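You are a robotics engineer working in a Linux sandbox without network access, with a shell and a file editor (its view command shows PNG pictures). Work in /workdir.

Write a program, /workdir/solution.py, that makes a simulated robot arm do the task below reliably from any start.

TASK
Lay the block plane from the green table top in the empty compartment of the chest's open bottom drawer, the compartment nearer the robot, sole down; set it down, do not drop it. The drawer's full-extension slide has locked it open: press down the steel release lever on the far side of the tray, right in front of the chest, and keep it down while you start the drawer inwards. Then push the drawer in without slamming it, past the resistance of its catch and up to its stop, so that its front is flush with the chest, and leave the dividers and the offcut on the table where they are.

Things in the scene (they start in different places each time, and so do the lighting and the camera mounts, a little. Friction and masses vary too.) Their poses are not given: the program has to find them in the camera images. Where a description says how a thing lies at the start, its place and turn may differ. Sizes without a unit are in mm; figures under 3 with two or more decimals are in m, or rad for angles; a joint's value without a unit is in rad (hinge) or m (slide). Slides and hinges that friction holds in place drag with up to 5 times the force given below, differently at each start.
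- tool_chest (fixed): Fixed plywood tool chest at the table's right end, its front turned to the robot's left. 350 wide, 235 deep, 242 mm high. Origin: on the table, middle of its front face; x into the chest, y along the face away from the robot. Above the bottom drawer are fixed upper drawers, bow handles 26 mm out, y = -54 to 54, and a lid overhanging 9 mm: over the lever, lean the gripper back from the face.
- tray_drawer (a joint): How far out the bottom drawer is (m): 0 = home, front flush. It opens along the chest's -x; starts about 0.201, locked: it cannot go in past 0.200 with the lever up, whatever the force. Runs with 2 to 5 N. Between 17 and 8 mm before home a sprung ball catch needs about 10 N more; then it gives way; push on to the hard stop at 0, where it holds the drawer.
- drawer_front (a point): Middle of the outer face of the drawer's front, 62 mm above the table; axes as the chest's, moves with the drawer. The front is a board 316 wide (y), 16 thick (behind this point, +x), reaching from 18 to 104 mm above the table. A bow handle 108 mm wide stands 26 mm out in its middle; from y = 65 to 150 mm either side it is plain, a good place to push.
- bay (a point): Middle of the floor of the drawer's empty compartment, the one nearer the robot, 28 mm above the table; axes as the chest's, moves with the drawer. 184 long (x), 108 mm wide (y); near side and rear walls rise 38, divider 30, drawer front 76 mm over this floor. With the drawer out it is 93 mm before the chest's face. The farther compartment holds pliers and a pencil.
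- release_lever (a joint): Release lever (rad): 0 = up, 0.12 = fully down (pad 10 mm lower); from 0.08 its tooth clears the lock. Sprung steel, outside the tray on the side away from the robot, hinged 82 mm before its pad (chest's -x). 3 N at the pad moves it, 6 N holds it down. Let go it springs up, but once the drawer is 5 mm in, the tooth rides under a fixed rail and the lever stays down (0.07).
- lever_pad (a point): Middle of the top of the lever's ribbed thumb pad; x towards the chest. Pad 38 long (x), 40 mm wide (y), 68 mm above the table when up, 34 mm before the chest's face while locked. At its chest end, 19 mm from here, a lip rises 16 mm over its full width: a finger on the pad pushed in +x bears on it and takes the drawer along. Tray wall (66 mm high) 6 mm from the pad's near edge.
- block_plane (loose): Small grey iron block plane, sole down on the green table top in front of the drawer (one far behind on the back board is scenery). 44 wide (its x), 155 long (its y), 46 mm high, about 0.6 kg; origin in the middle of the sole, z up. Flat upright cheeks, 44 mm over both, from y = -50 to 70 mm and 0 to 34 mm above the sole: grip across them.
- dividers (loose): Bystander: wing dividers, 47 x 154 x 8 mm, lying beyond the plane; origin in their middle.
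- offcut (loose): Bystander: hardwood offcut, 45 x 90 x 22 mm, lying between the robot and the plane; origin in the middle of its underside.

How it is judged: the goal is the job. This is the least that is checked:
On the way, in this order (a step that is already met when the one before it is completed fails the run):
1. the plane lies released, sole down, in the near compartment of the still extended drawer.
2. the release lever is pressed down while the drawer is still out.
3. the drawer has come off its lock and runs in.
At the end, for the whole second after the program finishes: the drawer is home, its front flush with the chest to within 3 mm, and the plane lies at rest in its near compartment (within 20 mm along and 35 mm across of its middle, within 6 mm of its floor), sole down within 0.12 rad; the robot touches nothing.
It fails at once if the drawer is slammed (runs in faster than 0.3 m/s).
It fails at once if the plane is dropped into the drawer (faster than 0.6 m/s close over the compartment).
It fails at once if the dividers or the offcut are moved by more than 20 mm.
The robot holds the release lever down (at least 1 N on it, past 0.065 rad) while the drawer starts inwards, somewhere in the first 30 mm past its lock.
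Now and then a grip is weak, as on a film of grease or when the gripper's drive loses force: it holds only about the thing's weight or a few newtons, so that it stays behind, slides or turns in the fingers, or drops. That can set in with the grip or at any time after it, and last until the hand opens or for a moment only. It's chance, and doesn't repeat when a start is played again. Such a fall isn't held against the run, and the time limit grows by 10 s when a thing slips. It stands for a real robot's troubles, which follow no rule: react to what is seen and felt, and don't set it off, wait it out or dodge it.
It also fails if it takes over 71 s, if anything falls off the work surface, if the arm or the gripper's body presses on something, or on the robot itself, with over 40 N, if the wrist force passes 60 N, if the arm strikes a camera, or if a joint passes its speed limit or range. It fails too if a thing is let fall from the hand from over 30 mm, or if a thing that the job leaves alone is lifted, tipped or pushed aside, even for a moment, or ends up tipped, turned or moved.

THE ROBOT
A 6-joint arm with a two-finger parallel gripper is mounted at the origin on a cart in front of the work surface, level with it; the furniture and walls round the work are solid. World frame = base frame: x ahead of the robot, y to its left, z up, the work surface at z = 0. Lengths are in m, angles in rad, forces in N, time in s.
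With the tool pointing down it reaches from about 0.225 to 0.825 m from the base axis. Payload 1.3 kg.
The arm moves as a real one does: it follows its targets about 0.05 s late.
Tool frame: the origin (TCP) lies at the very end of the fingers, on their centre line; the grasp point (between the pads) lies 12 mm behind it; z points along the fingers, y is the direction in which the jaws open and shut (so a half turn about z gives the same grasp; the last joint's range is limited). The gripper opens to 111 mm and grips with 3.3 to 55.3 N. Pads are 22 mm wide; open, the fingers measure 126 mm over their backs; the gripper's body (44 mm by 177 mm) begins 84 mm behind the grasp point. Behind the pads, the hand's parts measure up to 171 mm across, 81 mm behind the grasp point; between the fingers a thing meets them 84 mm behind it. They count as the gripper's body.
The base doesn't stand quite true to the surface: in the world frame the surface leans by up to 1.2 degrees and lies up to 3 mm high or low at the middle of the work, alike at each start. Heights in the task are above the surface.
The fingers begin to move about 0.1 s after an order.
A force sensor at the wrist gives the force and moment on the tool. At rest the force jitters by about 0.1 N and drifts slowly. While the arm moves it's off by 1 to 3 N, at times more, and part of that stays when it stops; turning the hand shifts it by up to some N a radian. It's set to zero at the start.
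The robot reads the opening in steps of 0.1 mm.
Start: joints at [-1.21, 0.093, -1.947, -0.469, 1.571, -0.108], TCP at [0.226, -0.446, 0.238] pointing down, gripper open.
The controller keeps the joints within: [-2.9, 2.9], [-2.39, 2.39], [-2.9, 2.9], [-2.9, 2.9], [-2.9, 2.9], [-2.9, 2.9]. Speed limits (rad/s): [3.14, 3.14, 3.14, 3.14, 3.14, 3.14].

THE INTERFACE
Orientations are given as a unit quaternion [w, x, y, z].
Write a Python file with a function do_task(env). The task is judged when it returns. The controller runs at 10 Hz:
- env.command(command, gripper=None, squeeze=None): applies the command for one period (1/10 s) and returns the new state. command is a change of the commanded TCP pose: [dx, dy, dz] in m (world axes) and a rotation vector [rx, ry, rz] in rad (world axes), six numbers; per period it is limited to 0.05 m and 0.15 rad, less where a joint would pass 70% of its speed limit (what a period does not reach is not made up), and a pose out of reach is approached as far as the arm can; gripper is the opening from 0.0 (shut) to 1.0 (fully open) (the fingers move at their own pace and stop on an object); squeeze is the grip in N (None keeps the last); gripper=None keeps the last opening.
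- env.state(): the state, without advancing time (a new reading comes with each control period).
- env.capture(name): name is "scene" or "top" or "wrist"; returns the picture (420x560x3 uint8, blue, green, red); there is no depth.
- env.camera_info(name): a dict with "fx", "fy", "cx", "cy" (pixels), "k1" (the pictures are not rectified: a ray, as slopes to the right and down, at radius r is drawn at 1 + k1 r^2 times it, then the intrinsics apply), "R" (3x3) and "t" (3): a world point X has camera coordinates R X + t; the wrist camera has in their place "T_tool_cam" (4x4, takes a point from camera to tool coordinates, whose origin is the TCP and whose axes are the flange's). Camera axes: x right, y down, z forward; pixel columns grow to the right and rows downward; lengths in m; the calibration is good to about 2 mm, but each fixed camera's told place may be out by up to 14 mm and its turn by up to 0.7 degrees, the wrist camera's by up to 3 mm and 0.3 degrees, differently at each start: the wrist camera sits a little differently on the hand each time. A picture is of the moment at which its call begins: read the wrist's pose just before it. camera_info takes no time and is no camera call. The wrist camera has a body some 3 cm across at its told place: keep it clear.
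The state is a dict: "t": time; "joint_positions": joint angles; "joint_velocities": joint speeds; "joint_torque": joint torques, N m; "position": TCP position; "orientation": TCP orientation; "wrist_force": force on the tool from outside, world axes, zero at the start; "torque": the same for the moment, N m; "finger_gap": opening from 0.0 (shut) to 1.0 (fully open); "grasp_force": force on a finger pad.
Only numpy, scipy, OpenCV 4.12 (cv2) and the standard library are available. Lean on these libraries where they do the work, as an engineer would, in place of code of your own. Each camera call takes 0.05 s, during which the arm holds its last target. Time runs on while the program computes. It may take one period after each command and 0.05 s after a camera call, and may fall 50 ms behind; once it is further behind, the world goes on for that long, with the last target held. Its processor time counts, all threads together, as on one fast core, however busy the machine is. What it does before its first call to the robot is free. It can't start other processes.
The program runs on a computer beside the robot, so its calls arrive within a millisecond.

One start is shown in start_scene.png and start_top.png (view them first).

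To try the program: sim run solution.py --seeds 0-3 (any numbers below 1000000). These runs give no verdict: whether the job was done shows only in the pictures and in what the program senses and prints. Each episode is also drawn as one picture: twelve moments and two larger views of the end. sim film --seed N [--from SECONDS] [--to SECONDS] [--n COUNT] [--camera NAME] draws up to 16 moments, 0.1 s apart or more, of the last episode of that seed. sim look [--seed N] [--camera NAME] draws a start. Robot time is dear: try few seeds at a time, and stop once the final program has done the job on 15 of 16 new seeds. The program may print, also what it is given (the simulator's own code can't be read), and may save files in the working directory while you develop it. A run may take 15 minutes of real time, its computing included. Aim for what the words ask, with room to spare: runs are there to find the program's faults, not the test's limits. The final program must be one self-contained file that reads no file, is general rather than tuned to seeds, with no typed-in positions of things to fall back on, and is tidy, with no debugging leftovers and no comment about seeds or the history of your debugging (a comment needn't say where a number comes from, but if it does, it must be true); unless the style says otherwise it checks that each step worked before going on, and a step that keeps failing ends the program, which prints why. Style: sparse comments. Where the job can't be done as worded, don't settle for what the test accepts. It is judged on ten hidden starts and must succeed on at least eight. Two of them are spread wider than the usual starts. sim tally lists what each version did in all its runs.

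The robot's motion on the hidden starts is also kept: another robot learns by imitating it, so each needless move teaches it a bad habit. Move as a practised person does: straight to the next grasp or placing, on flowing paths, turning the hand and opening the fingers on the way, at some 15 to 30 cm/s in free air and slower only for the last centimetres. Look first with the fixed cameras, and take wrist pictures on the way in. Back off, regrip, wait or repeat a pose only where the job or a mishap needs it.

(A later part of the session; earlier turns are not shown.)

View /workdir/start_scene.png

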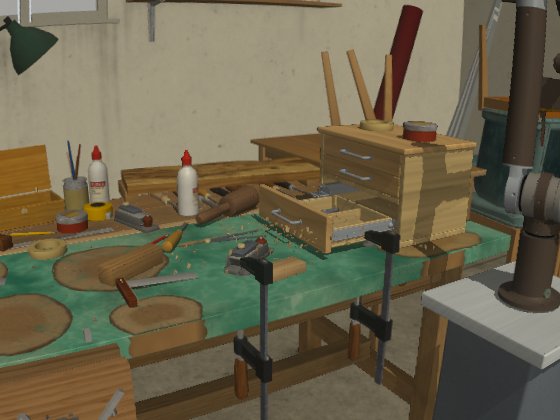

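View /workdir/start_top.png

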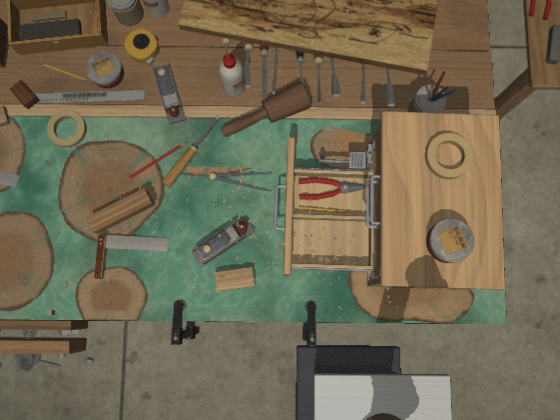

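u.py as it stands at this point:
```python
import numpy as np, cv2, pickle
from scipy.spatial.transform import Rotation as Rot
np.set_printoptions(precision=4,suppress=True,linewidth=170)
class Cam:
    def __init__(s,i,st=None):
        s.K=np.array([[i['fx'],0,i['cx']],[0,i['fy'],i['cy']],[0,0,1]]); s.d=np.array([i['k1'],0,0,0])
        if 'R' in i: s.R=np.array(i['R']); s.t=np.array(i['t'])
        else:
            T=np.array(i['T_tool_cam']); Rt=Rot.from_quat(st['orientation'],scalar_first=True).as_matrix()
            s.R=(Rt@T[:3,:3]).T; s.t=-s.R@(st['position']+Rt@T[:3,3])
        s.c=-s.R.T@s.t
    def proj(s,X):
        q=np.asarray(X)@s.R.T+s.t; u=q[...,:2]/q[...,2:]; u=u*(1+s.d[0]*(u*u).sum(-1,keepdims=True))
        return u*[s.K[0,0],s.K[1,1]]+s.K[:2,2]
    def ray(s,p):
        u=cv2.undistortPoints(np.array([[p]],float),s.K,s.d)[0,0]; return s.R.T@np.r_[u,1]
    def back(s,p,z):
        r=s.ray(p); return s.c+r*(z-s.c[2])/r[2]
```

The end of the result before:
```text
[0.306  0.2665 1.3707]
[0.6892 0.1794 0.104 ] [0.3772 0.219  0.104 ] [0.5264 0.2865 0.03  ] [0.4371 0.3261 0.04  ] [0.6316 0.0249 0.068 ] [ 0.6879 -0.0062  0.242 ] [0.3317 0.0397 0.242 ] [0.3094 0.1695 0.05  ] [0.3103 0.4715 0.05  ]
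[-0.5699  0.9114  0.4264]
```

```bash
cd /workdir; cat > probe1.py <<'E'
import cv2, numpy as np, pickle
from scipy.spatial.transform import Rotation as Rot
def down(yaw,lean=0): return Rot.from_euler('z',yaw)*Rot.from_euler('y',lean)*Rot.from_euler('x',np.pi)
def do_task(env):
    L=[];P=[]
    def pic(n): 
        s=env.state(); P.append((n,s,env.camera_info(n),env.capture(n)))
    pic('top');pic('scene')
    for i in range(8): L.append((None,None,env.command(np.zeros(6))))
    s=env.state(); c=[s['position'].copy(),Rot.from_quat(s['orientation'],scalar_first=True)]
    def go(p,R,T,shots=(),g=None):
        p0,R0=c; n=int(T*10); rv=(R*R0.inv()).as_rotvec()
        for i in range(1,n+6):
            u=min(i/n,1); u=u*u*(3-2*u)
            pp=p0+(np.array(p)-p0)*u; RR=Rot.from_rotvec(rv*u)*R0
            s=env.command(np.r_[pp-c[0],(RR*c[1].inv()).as_rotvec()],g); c[:]=pp,RR
            L.append((pp,RR.as_quat(),s))
            if i in shots: pic('wrist')
        pic('wrist')
    a=np.radians
    go((.33,-.2,.33),down(a(-10)),1.5)
    go((.45,.08,.30),down(a(50)),1.8,(9,12,14))
    go((.48,.30,.15),down(a(157)),2,(7,10,13))
    go((.48,.30,.07),down(a(157)),1); pic('scene')
    go((.48,.30,.09),down(a(83)),1.5)
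    go((.48,.25,.17),down(a(83)),1)
    go((.47,.11,.15),down(a(83)),1.2); pic('scene'); pic('top')
    go((.62,.09,.15),down(a(83),a(25)),1.5,g=0); pic('scene'); pic('top')
    go((.62,.27,.15),down(a(83),a(35)),1.5); pic('scene')
    pickle.dump((L,P),open('d/survey0.pkl','wb'))
E
sim run probe1.py --seeds 0; python3 -c "
from u import *
L,P=pickle.load(open('d/survey0.pkl','rb'))
for p,q,s in L[:130]:
  print('%.2f'%s['t'],s['position'],'' if p is None else ((s['position']-p)*1e3).round(1),'' if p is None else (Rot.from_quat(s['orientation'],scalar_first=True)*Rot.from_quat(q).inv()).as_rotvec().round(3),s['wrist_force'].round(1),s['joint_positions'].round(2))
ims=[p[3] for p in P]; print([(i,p[0]) for i,p in enumerate(P)])
ims=ims[2:]
while len(ims)%4: ims.append(ims[0]*0)
cv2.imwrite('m.png',np.vstack([np.hstack(ims[i:i+4]) for i in range(0,len(ims),4)]))
"
```

View /workdir/m.png

```text
seed 0: ran (20.75 s)
  peaks (forces smoothed over 0.04 s; joint_speed as a share of its limit): {'wrist_N': 4.48, 'joint_speed': 0.46}
seed 0 drawn, picture: /workdir/pics/film_3_0.png
1 run
0.20 [ 0.2275 -0.4404  0.2284]   [-0.3  0.5  0.2] [-1.21  0.1  -1.95 -0.46  1.58 -0.11]
0.30 [ 0.2275 -0.4407  0.2288]   [-0.1 -0.   0.7] [-1.21  0.1  -1.95 -0.46  1.58 -0.11]
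0.40 [ 0.227  -0.4397  0.2271]   [-0.4  0.5 -1.7] [-1.21  0.11 -1.96 -0.46  1.58 -0.11]
0.50 [ 0.2273 -0.4401  0.2278]   [-0.   0.2 -0.5] [-1.21  0.1  -1.95 -0.46  1.58 -0.11]
0.60 [ 0.2276 -0.4407  0.2288]   [-0.  -0.2  0.6] [-1.21  0.1  -1.95 -0.46  1.58 -0.11]
0.70 [ 0.2272 -0.44    0.2276]   [-0.5  0.3 -1.2] [-1.21  0.1  -1.95 -0.46  1.58 -0.11]
0.80 [ 0.2272 -0.44    0.2276]   [-0.3  0.5 -1.2] [-1.21  0.1  -1.95 -0.46  1.58 -0.11]
0.90 [ 0.2275 -0.4406  0.2285]   [ 0.  -0.1  0.4] [-1.21  0.1  -1.95 -0.46  1.58 -0.11]
1.00 [ 0.2272 -0.44    0.2282] [-1.6 -2.5 -1.6] [ 0.002  0.001 -0.008] [ 0.2 -0.1 -1.7] [-1.21  0.1  -1.95 -0.46  1.58 -0.11]
1.10 [ 0.2272 -0.4382  0.2351] [-5.3 -9.3  1.6] [-0.011 -0.002 -0.024] [-0.2  0.  -1. ] [-1.2   0.09 -1.96 -0.46  1.57 -0.13]
1.20 [ 0.2294 -0.4288  0.2428] [ -8.7 -13.2   3.7] [-0.019  0.002 -0.037] [-0.1  1.  -1.4] [-1.19  0.06 -1.97 -0.45  1.57 -0.15]
1.30 [ 0.239 -0.412  0.251] [ -6.4 -13.6   4.7] [-0.021 -0.004 -0.039] [-1.8  0.  -1.1] [-1.16  0.02 -1.98 -0.43  1.57 -0.18]
1.40 [ 0.2468 -0.3932  0.2594] [ -7.3 -15.1   4.6] [-0.022 -0.004 -0.043] [-1.3  1.2 -1.4] [-1.13 -0.02 -1.99 -0.41  1.57 -0.22]
1.50 [ 0.2557 -0.3721  0.2687] [ -7.8 -16.3   4.5] [-0.022 -0.006 -0.047] [-1.4  0.8 -0.9] [-1.09 -0.06 -2.01 -0.38  1.57 -0.27]
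1.60 [ 0.2657 -0.3491  0.2787] [ -7.9 -16.8   4.5] [-0.022 -0.008 -0.049] [-2.   0.8 -0.5] [-1.04 -0.1  -2.02 -0.35  1.57 -0.31]
1.70 [ 0.2764 -0.3251  0.289 ] [ -7.5 -16.9   4.7] [-0.02  -0.012 -0.05 ] [-2.5 -0.1 -1. ] [-0.99 -0.14 -2.02 -0.32  1.57 -0.35]
1.80 [ 0.2871 -0.3009  0.299 ] [ -6.8 -16.2   4.8] [-0.017 -0.016 -0.049] [-3.6  0.2 -0.8] [-0.94 -0.18 -2.02 -0.28  1.58 -0.39]
1.90 [ 0.2969 -0.2762  0.3068] [ -6.6 -13.9   3.1] [-0.011 -0.018 -0.046] [-2.9 -0.7 -0.5] [-0.89 -0.21 -2.02 -0.25  1.58 -0.43]
2.00 [ 0.3057 -0.2526  0.3128] [ -6.4 -10.4   0.6] [-0.004 -0.015 -0.038] [-3.8 -0.9 -0.8] [-0.83 -0.24 -2.02 -0.22  1.58 -0.46]
2.10 [ 0.3139 -0.2335  0.3207] [-5.4 -8.5  1.3] [-0.004 -0.016 -0.03 ] [-4.5 -1.   0. ] [-0.78 -0.26 -2.01 -0.19  1.58 -0.48]
2.20 [ 0.3195 -0.2193  0.3271] [-5.5 -7.6  2. ] [-0.006 -0.014 -0.023] [-5.5 -1.5 -0.6] [-0.74 -0.27 -2.   -0.17  1.58 -0.5 ]
2.30 [ 0.3247 -0.2081  0.332 ] [-4.  -5.   3.3] [-0.003 -0.018 -0.015] [-5.  -0.6 -0.6] [-0.72 -0.28 -1.99 -0.16  1.58 -0.51]
2.40 [ 0.3277 -0.2038  0.3364] [-2.3 -3.8  6.4] [-0.007 -0.021 -0.005] [-4.8 -1.  -0.9] [-0.7  -0.29 -1.98 -0.15  1.58 -0.52]
2.50 [ 0.3279 -0.2041  0.338 ] [-2.1 -4.1  8. ] [-0.011 -0.021 -0.002] [-5.  -1.3 -0.9] [-0.7  -0.29 -1.98 -0.15  1.58 -0.52]
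2.60 [ 0.3282 -0.2043  0.3386] [-1.8 -4.3  8.6] [-0.011 -0.022 -0.002] [-4.9 -1.4 -0.9] [-0.7  -0.29 -1.98 -0.15  1.58 -0.52]
2.70 [ 0.3284 -0.2045  0.3392] [-1.6 -4.5  9.2] [-0.012 -0.023 -0.002] [-4.8 -1.  -1.2] [-0.7  -0.29 -1.98 -0.15  1.58 -0.52]
2.80 [ 0.3285 -0.2046  0.3395] [-1.5 -4.6  9.5] [-0.012 -0.023 -0.002] [-4.7 -1.2 -1.1] [-0.7  -0.29 -1.98 -0.15  1.58 -0.52]
2.90 [ 0.3286 -0.2046  0.3397] [-1.4 -4.6  9.7] [-0.013 -0.023 -0.002] [-4.7 -1.4 -1. ] [-0.7  -0.29 -1.98 -0.15  1.58 -0.52]
3.05 [ 0.3286 -0.2046  0.3397] [-2.4 -7.1 10. ] [-0.013 -0.023 -0.01 ] [-4.8 -1.4 -1. ] [-0.7  -0.29 -1.98 -0.15  1.58 -0.52]
3.15 [ 0.3287 -0.2038  0.3402] [ -5.4 -13.5  11.3] [-0.016 -0.023 -0.027] [-5.  -1.7 -1.4] [-0.7  -0.29 -1.98 -0.15  1.57 -0.53]
3.25 [ 0.3348 -0.1934  0.3414] [ -4.1 -14.1  13.6] [-0.014 -0.029 -0.035] [-4.8 -1.8 -0.4] [-0.67 -0.29 -1.98 -0.15  1.58 -0.54]
3.35 [ 0.3414 -0.1792  0.3404] [ -3.8 -14.6  14.2] [-0.011 -0.032 -0.038] [-5.5 -2.7 -0.7] [-0.63 -0.29 -1.98 -0.15  1.58 -0.55]
3.45 [ 0.3474 -0.1647  0.3387] [ -5.3 -17.5  14.3] [-0.016 -0.028 -0.044] [-5.9 -2.3 -0.1] [-0.58 -0.3  -1.99 -0.16  1.57 -0.56]
3.55 [ 0.3559 -0.1451  0.3369] [ -5.2 -17.7  14.7] [-0.012 -0.031 -0.047] [-5.2 -3.3 -1.8] [-0.53 -0.3  -2.   -0.16  1.58 -0.58]
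3.65 [ 0.3643 -0.1245  0.3363] [ -6.  -18.6  16.3] [-0.014 -0.034 -0.049] [-6.7 -2.8 -1.6] [-0.47 -0.3  -2.   -0.17  1.57 -0.6 ]
3.75 [ 0.374  -0.1024  0.3352] [ -6.  -19.1  17.7] [-0.012 -0.038 -0.051] [-6.1 -3.3 -1.1] [-0.41 -0.29 -2.   -0.18  1.57 -0.62]
3.85 [ 0.3838 -0.0793  0.3324] [ -6.2 -19.3  17.4] [-0.009 -0.039 -0.052] [-5.3 -3.8 -0.4] [-0.34 -0.28 -2.   -0.19  1.57 -0.64]
4.00 [ 0.3937 -0.0564  0.3286] [ -6.3 -19.6  16.1] [-0.    -0.04  -0.045] [-7.4 -6.2  0.6] [-0.28 -0.26 -2.   -0.21  1.58 -0.67]
4.10 [ 0.4012 -0.0308  0.3215] [ -8.5 -16.7  11.4] [-0.004 -0.026 -0.042] [-6.6 -7.4 -1.4] [-0.21 -0.24 -2.   -0.22  1.57 -0.69]
4.20 [ 0.4113 -0.0056  0.3197] [ -7.6 -13.   11.9] [ 0.011 -0.029 -0.036] [-6.2 -5.8 -0.1] [-0.15 -0.21 -1.99 -0.23  1.59 -0.72]
4.35 [0.4208 0.0084 0.3179] [ -6.6 -18.8  12.3] [ 0.007 -0.029 -0.049] [-5.7 -7.9 -0.6] [-0.11 -0.19 -1.98 -0.24  1.58 -0.74]
4.45 [0.4281 0.0293 0.3152] [ -6.7 -15.4  11.5] [ 0.002 -0.026 -0.026] [-6.  -6.4 -1.7] [-0.06 -0.16 -1.96 -0.25  1.57 -0.77]
4.60 [0.4365 0.0395 0.3141] [ -4.6 -19.8  11.9] [-0.001 -0.028 -0.037] [ -5.3 -10.1  -0.3] [-0.03 -0.14 -1.95 -0.26  1.57 -0.79]
4.70 [0.4412 0.0601 0.312 ] [ -4.7 -10.3  11. ] [ 0.01  -0.025 -0.026] [-6.9 -6.4 -0.8] [ 0.01 -0.12 -1.94 -0.27  1.58 -0.8 ]
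4.80 [0.4453 0.0673 0.3108] [ -3.6 -10.2  10.5] [ 0.005 -0.024 -0.012] [-7.2 -7.9 -1.4] [ 0.03 -0.11 -1.93 -0.28  1.57 -0.82]
4.90 [0.4475 0.0739 0.3101] [-2.5 -6.1 10.1] [ 0.018 -0.023 -0.007] [-6.6 -6.8 -0.9] [ 0.04 -0.1  -1.92 -0.28  1.59 -0.83]
5.00 [0.448  0.0764 0.31  ] [-2.  -3.6 10. ] [ 0.019 -0.023 -0.001] [-6.7 -6.5 -0.9] [ 0.04 -0.1  -1.92 -0.28  1.59 -0.83]
5.10 [0.4482 0.0741 0.3099] [-1.8 -5.9  9.9] [ 0.01  -0.024 -0.002] [-7.1 -6.6 -1.4] [ 0.04 -0.1  -1.92 -0.28  1.58 -0.83]
5.20 [0.4483 0.0732 0.3099] [-1.7 -6.8  9.9] [ 0.008 -0.024 -0.003] [-6.7 -6.9 -1. ] [ 0.04 -0.1  -1.92 -0.28  1.58 -0.83]
5.30 [0.4484 0.0727 0.3099] [-1.6 -7.3  9.9] [ 0.006 -0.024 -0.003] [-6.5 -6.6 -1. ] [ 0.04 -0.1  -1.92 -0.28  1.58 -0.83]
5.40 [0.4484 0.0726 0.3098] [-1.6 -7.4  9.8] [ 0.006 -0.024 -0.003] [-6.8 -6.5 -1.1] [ 0.04 -0.1  -1.92 -0.28  1.58 -0.83]
5.55 [0.449  0.073  0.3098] [-1.2 -8.6 10.8] [ 0.007 -0.025 -0.013] [-6.5 -6.7 -0.3] [ 0.04 -0.09 -1.92 -0.28  1.58 -0.83]
5.65 [0.4508 0.0745 0.3091] [ -0.  -11.6  13.3] [ 0.011 -0.028 -0.028] [-6.9 -6.8 -0.4] [ 0.04 -0.09 -1.92 -0.29  1.58 -0.86]
5.75 [0.4534 0.0808 0.3075] [  1.6 -12.5  16.6] [ 0.015 -0.032 -0.042] [-6.2 -7.5 -0.2] [ 0.05 -0.08 -1.92 -0.3   1.58 -0.89]
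5.85 [0.4552 0.0893 0.3025] [  2.1 -13.6  18.1] [ 0.015 -0.032 -0.05 ] [-6.1 -8.3 -0.9] [ 0.07 -0.07 -1.93 -0.32  1.58 -0.94]
5.95 [0.4568 0.0999 0.2951] [  2.1 -14.5  18.6] [ 0.017 -0.03  -0.059] [-5.  -8.1 -0. ] [ 0.09 -0.06 -1.93 -0.34  1.58 -1.01]
6.05 [0.4587 0.1124 0.2866] [  2.3 -15.1  19. ] [ 0.02  -0.028 -0.065] [-5.7 -8.6 -0.5] [ 0.12 -0.04 -1.94 -0.37  1.59 -1.09]
6.15 [0.4608 0.1265 0.277 ] [  2.4 -15.5  19.3] [ 0.022 -0.025 -0.07 ] [-5.8 -9.  -0.2] [ 0.15 -0.01 -1.95 -0.39  1.59 -1.18]
6.30 [0.4631 0.1457 0.2683] [  2.6 -11.8  21.1] [ 0.025 -0.027 -0.054] [ -4.7 -10.5   1.4] [ 0.19  0.01 -1.95 -0.43  1.59 -1.29]
6.40 [0.4647 0.1585 0.2553] [  2.  -15.   19.1] [ 0.025 -0.017 -0.067] [ -4.8 -10.   -2. ] [ 0.21  0.04 -1.96 -0.45  1.59 -1.39]
6.50 [0.4679 0.1739 0.2445] [  2.9 -16.1  19.5] [ 0.026 -0.014 -0.071] [ -4.9 -10.7  -1.1] [ 0.24  0.08 -1.96 -0.48  1.59 -1.5 ]
6.65 [0.4692 0.1962 0.2344] [  1.9 -10.2  20.6] [ 0.036 -0.013 -0.066] [ -0.6 -10.7   2. ] [ 0.28  0.11 -1.96 -0.52  1.6  -1.6 ]
6.75 [0.4693 0.2071 0.2181] [ -0.2 -15.5  15.3] [ 0.03   0.005 -0.074] [ -2.  -11.7  -1.2] [ 0.3   0.15 -1.96 -0.54  1.6  -1.71]
6.85 [0.4703 0.2245 0.2067] [ -1.3 -13.5  14.5] [ 0.035  0.012 -0.069] [ -0.7 -10.5   0.1] [ 0.33  0.18 -1.95 -0.56  1.61 -1.82]
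7.00 [0.4718 0.2429 0.1979] [-1.7 -9.6 15.5] [ 0.033  0.01  -0.057] [  0.4 -10.5   1.1] [ 0.36  0.21 -1.94 -0.59  1.6  -1.92]
7.10 [0.4745 0.2512 0.1867] [ -0.8 -14.4  13.2] [ 0.024  0.016 -0.059] [ -0.  -10.7  -0.6] [ 0.37  0.25 -1.93 -0.6   1.6  -2.01]
7.20 [0.4762 0.2641 0.1785] [ -0.7 -13.   12.9] [ 0.026  0.019 -0.051] [ -0.1 -10.9  -0.6] [ 0.39  0.27 -1.92 -0.62  1.6  -2.1 ]
7.30 [0.4769 0.2757 0.1713] [ -1.3 -10.9  12.2] [ 0.025  0.022 -0.04 ] [  0.7 -10.8  -1.2] [ 0.41  0.3  -1.91 -0.63  1.6  -2.17]
7.40 [0.4781 0.2834 0.1655] [ -1.1 -10.4  11.3] [ 0.018  0.02  -0.028] [  1.  -10.4  -0.1] [ 0.43  0.32 -1.9  -0.64  1.6  -2.23]
7.50 [0.4788 0.2894 0.1616] [-1.  -9.  10.5] [ 0.017  0.021 -0.018] [  1.3 -10.5  -0.7] [ 0.44  0.33 -1.9  -0.65  1.59 -2.27]
7.60 [0.479  0.2924 0.1596] [-1.  -7.6  9.6] [ 0.015  0.021 -0.008] [  1.5 -10.5  -1.2] [ 0.44  0.34 -1.89 -0.65  1.59 -2.29]
7.70 [0.4792 0.2933 0.1596] [-0.8 -6.7  9.6] [ 0.016  0.02  -0.003] [  1.6 -10.6  -0.8] [ 0.44  0.34 -1.89 -0.65  1.59 -2.29]
7.80 [0.4791 0.2934 0.1595] [-0.9 -6.6  9.5] [ 0.016  0.021 -0.003] [  2.  -10.3  -1. ] [ 0.44  0.34 -1.89 -0.65  1.59 -2.29]
7.90 [0.4792 0.2935 0.1596] [-0.8 -6.5  9.6] [ 0.017  0.021 -0.004] [  1.8 -10.2  -0.7] [ 0.44  0.34 -1.89 -0.65  1.6  -2.29]
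8.00 [0.4793 0.2932 0.1596] [-0.7 -6.8  9.6] [ 0.017  0.021 -0.005] [  1.7 -10.5  -0.8] [ 0.44  0.34 -1.89 -0.65  1.6  -2.29]
8.10 [0.4795 0.2928 0.1595] [-0.5 -7.2  9.5] [ 0.017  0.021 -0.007] [  1.9 -10.3  -0.8] [ 0.44  0.34 -1.89 -0.65  1.6  -2.29]
8.25 [0.4798 0.2941 0.16  ] [-0.2 -5.9 12.2] [ 0.019  0.018 -0.005] [  1.7 -10.9  -0.6] [ 0.44  0.34 -1.89 -0.66  1.6  -2.29]
8.35 [0.4819 0.2957 0.1585] [ 1.9 -4.3 16.8] [ 0.023  0.012 -0.004] [  1.8 -10.7   0.3] [ 0.45  0.35 -1.89 -0.67  1.6  -2.29]
8.45 [0.4815 0.2958 0.1502] [ 1.5 -4.2 17.5] [ 0.022  0.013 -0.004] [  1.3 -10.4  -0.1] [ 0.45  0.36 -1.9  -0.69  1.6  -2.29]
8.55 [0.4801 0.2953 0.1383] [ 0.1 -4.7 16.5] [ 0.02   0.017 -0.004] [  1.9 -10.8  -1. ] [ 0.45  0.38 -1.92 -0.72  1.6  -2.29]
8.65 [0.48   0.2953 0.1266] [-0.  -4.7 16.6] [ 0.02   0.018 -0.004] [  1.8 -11.7  -1.3] [ 0.45  0.4  -1.93 -0.75  1.6  -2.29]
8.75 [0.4799 0.2953 0.1145] [-0.1 -4.7 16.3] [ 0.019  0.018 -0.004] [  2.4 -10.3  -0.6] [ 0.45  0.42 -1.95 -0.79  1.6  -2.29]
8.85 [0.4798 0.2952 0.103 ] [-0.2 -4.8 15.7] [ 0.019  0.019 -0.004] [  1.2 -10.3  -1.4] [ 0.45  0.44 -1.96 -0.82  1.6  -2.29]
8.95 [0.4796 0.2951 0.0929] [-0.4 -4.9 14.6] [ 0.019  0.019 -0.004] [  0.8 -11.   -1.1] [ 0.45  0.46 -1.97 -0.85  1.6  -2.29]
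9.05 [0.479  0.2948 0.085 ] [-1.  -5.2 12.8] [ 0.018  0.02  -0.004] [  1.2 -11.   -0.9] [ 0.45  0.48 -1.97 -0.87  1.6  -2.29]
9.15 [0.4785 0.2947 0.0808] [-1.5 -5.3 10.8] [ 0.018  0.021 -0.004] [  1.7 -10.7  -1. ] [ 0.45  0.49 -1.98 -0.88  1.6  -2.29]
9.25 [0.4787 0.2947 0.0801] [-1.3 -5.3 10.1] [ 0.019  0.02  -0.004] [  1.7 -10.6  -0.7] [ 0.45  0.49 -1.98 -0.89  1.6  -2.29]
9.35 [0.4787 0.2948 0.0802] [-1.3 -5.2 10.2] [ 0.019  0.02  -0.004] [  1.9 -10.5  -0.8] [ 0.45  0.49 -1.98 -0.89  1.6  -2.29]
9.45 [0.4788 0.2948 0.0803] [-1.2 -5.2 10.3] [ 0.019  0.02  -0.004] [  1.8 -10.4  -0.7] [ 0.45  0.49 -1.98 -0.89  1.6  -2.29]
9.55 [0.4788 0.2948 0.0802] [-1.2 -5.2 10.2] [ 0.019  0.02  -0.004] [  1.8 -10.5  -0.8] [ 0.45  0.49 -1.98 -0.89  1.6  -2.29]
9.65 [0.4786 0.2947 0.0801] [-1.4 -5.3 10.1] [ 0.019  0.02  -0.004] [  1.9 -10.8  -0.6] [ 0.45  0.49 -1.98 -0.89  1.6  -2.29]
9.85 [0.4783 0.2946 0.0798] [-1.7 -5.4  9.5] [0.018 0.021 0.003] [  1.8 -10.5  -0.6] [ 0.45  0.49 -1.98 -0.89  1.6  -2.28]
9.95 [0.4783 0.2945 0.0799] [-1.7 -5.5  8.9] [0.019 0.021 0.016] [  1.5 -10.5  -0.8] [ 0.45  0.49 -1.98 -0.89  1.6  -2.25]
10.05 [0.478  0.2945 0.0796] [-2.  -5.5  7.6] [0.019 0.022 0.027] [  1.1 -10.2  -1. ] [ 0.45  0.49 -1.98 -0.89  1.6  -2.19]
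10.15 [0.4774 0.2945 0.0792] [-2.6 -5.5  5.7] [0.019 0.023 0.036] [  0.9 -10.2  -1.2] [ 0.45  0.49 -1.98 -0.89  1.6  -2.1 ]
10.25 [0.4768 0.2943 0.0788] [-3.2 -5.7  3.6] [0.019 0.024 0.043] [ -0.5 -10.7  -0.9] [ 0.45  0.49 -1.98 -0.89  1.6  -2.  ]
10.35 [0.4767 0.2943 0.0801] [-3.3 -5.7  3. ] [0.02  0.022 0.048] [ -0.4 -11.9  -1.3] [ 0.45  0.48 -1.98 -0.89  1.6  -1.89]
10.45 [0.4767 0.2943 0.082 ] [-3.3 -5.7  3. ] [0.022 0.019 0.051] [ -1.3 -10.7  -1.3] [ 0.45  0.48 -1.99 -0.89  1.6  -1.76]
10.55 [0.4768 0.2943 0.0839] [-3.2 -5.7  2.9] [0.023 0.016 0.049] [ -1.4 -11.3  -0.5] [ 0.45  0.48 -1.99 -0.89  1.6  -1.63]
10.65 [0.4768 0.2943 0.0859] [-3.2 -5.7  3. ] [0.024 0.013 0.044] [ -2.2 -11.5  -0.4] [ 0.45  0.47 -1.99 -0.89  1.6  -1.5 ]
10.75 [0.477  0.294  0.0878] [-3. -6.  3.] [0.024 0.009 0.036] [ -3.5 -11.5  -0.3] [ 0.45  0.47 -1.99 -0.89  1.6  -1.37]
10.85 [0.4773 0.2939 0.0897] [-2.7 -6.1  3.2] [0.024 0.006 0.028] [ -4.2 -11.1  -1.4] [ 0.45  0.46 -1.99 -0.89  1.59 -1.26]
10.95 [0.4773 0.2941 0.0913] [-2.7 -5.9  3.4] [0.024 0.003 0.021] [ -3.8 -10.5  -1. ] [ 0.45  0.46 -1.99 -0.89  1.59 -1.16]
11.05 [0.4775 0.2942 0.0927] [-2.5 -5.8  3.7] [ 0.023 -0.     0.012] [-4.  -9.7 -0.8] [ 0.45  0.46 -1.99 -0.89  1.59 -1.08]
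11.15 [0.4776 0.2943 0.0938] [-2.4 -5.7  4. ] [ 0.023 -0.002  0.001] [-5.3 -9.5 -1.2] [ 0.45  0.46 -1.99 -0.89  1.59 -1.02]
11.25 [0.4777 0.2942 0.0945] [-2.3 -5.8  4.5] [ 0.023 -0.004 -0.009] [-5.2 -9.5 -1.1] [ 0.45  0.46 -1.99 -0.89  1.59 -0.99]
11.35 [0.4781 0.2944 0.0963] [-1.9 -5.6  6.3] [ 0.024 -0.007 -0.013] [-5.3 -9.5 -0.8] [ 0.45  0.45 -1.99 -0.89  1.59 -0.99]
11.45 [0.4784 0.2945 0.0979] [-1.6 -5.5  7.9] [ 0.025 -0.009 -0.011] [-5.2 -9.6 -1.3] [ 0.45  0.45 -1.99 -0.89  1.59 -0.99]
11.55 [0.4783 0.2945 0.0988] [-1.7 -5.5  8.8] [ 0.025 -0.01  -0.009] [-5.  -9.3 -1. ] [ 0.45  0.45 -1.99 -0.89  1.59 -0.99]
11.65 [0.4783 0.2945 0.0994] [-1.7 -5.5  9.4] [ 0.025 -0.011 -0.007] [-5.1 -9.4 -0.7] [ 0.45  0.45 -1.99 -0.89  1.59 -0.99]
11.75 [0.4784 0.2945 0.0997] [-1.6 -5.5  9.7] [ 0.025 -0.011 -0.006] [-5.  -9.7 -0.9] [ 0.45  0.45 -1.99 -0.89  1.59 -0.99]
11.90 [0.4778 0.2942 0.1007] [-2.2 -4.4  8.5] [ 0.025 -0.011 -0.004] [-4.9 -9.8 -1.4] [ 0.45  0.44 -1.99 -0.88  1.59 -1.  ]
12.00 [0.4768 0.2931 0.1051] [-3.2 -1.7  6.8] [ 0.025 -0.01  -0.   ] [-5.1 -9.9 -1.8] [ 0.45  0.43 -1.99 -0.87  1.59 -1.  ]
12.10 [0.4763 0.2896 0.1133] [-3.7  0.4  6. ] [ 0.025 -0.011  0.003] [-5.2 -9.4 -1.6] [ 0.44  0.41 -1.99 -0.85  1.59 -1.01]
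12.20 [0.4759 0.2834 0.1233] [-4.1  1.   5.1] [ 0.025 -0.011  0.003] [-5.  -9.8 -0.4] [ 0.43  0.38 -1.99 -0.82  1.59 -1.02]
12.30 [0.4757 0.2748 0.1341] [-4.3 -0.2  4.1] [ 0.024 -0.01   0.001] [-5.3 -9.2 -1.3] [ 0.42  0.36 -1.99 -0.79  1.59 -1.03]
12.40 [0.4751 0.2653 0.1447] [-4.9 -2.3  2.8] [ 0.022 -0.007 -0.002] [-5.7 -9.1 -1.4] [ 0.4   0.33 -1.99 -0.76  1.59 -1.04]
12.50 [0.4752 0.256  0.155 ] [-4.8 -4.8  2.3] [ 0.021 -0.005 -0.006] [-5.2 -8.7 -1.1] [ 0.39  0.3  -1.99 -0.73  1.59 -1.06]
12.60 [0.476  0.2498 0.1655] [-4.  -5.4  3.8] [ 0.022 -0.007 -0.006] [-4.7 -8.8 -0.4] [ 0.38  0.28 -1.98 -0.7   1.59 -1.07]
12.70 [0.4772 0.2459 0.174 ] [-2.8 -5.5  6.3] [ 0.023 -0.01  -0.006] [ -5.  -10.1  -0.6] [ 0.37  0.26 -1.97 -0.68  1.59 -1.07]
12.80 [0.4778 0.2442 0.1788] [-2.2 -5.8  8.8] [ 0.025 -0.011 -0.005] [-5.  -9.1 -0.5] [ 0.36  0.25 -1.97 -0.67  1.59 -1.08]
12.90 [0.4779 0.2439 0.1795] [-2.1 -6.1  9.5] [ 0.024 -0.011 -0.005] [-4.9 -9.3 -0.8] [ 0.36  0.25 -1.97 -0.67  1.59 -1.08]
13.00 [0.4779 0.2439 0.1795] [-2.1 -6.1  9.5] [ 0.024 -0.01  -0.005] [-5.  -9.8 -1. ] [ 0.36  0.25 -1.97 -0.67  1.59 -1.08]
13.10 [0.4782 0.2441 0.1799] [-1.8 -5.9  9.9] [ 0.025 -0.011 -0.005] [-5.  -9.4 -1. ] [ 0.36  0.25 -1.97 -0.67  1.59 -1.08]
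13.20 [0.4783 0.2442 0.1801] [-1.7 -5.8 10.1] [ 0.025 -0.012 -0.005] [-5.1 -9.4 -0.8] [ 0.36  0.25 -1.97 -0.67  1.59 -1.08]
13.30 [0.4784 0.2442 0.1801] [-1.6 -5.8 10.1] [ 0.025 -0.012 -0.005] [-5.  -9.7 -1.2] [ 0.36  0.25 -1.97 -0.67  1.59 -1.08]
13.45 [0.4786 0.2438 0.1801] [-1.2 -3.4 10.5] [ 0.025 -0.012 -0.003] [-5.3 -9.1 -0.6] [ 0.36  0.25 -1.97 -0.67  1.59 -1.08]
13.55 [0.4789 0.2413 0.1812] [-0.3  1.6 12.7] [ 0.027 -0.015  0.002] [-5.  -8.9 -0.5] [ 0.36  0.25 -1.97 -0.67  1.59 -1.09]
13.65 [0.476  0.2359 0.1796] [-2.5  7.8 12.7] [ 0.041 -0.009  0.005] [-6.6 -6.7 -1. ] [ 0.34  0.24 -1.99 -0.68  1.61 -1.11]
13.75 [0.4765 0.2169 0.1767] [-0.9  3.2 11.9] [ 0.025 -0.013  0.001] [-5.4 -8.9 -0.6] [ 0.32  0.23 -2.01 -0.69  1.59 -1.13]
[(0, 'top'), (1, 'scene'), (2, 'wrist'), (3, 'wrist'), (4, 'wrist'), (5, 'wrist'), (6, 'wrist'), (7, 'wrist'), (8, 'wrist'), (9, 'wrist'), (10, 'wrist'), (11, 'wrist'), (12, 'scene'), (13, 'wrist'), (14, 'wrist'), (15, 'wrist'), (16, 'scene'), (17, 'top'), (18, 'wrist'), (19, 'scene'), (20, 'top'), (21, 'wrist'), (22, 'scene')]
```

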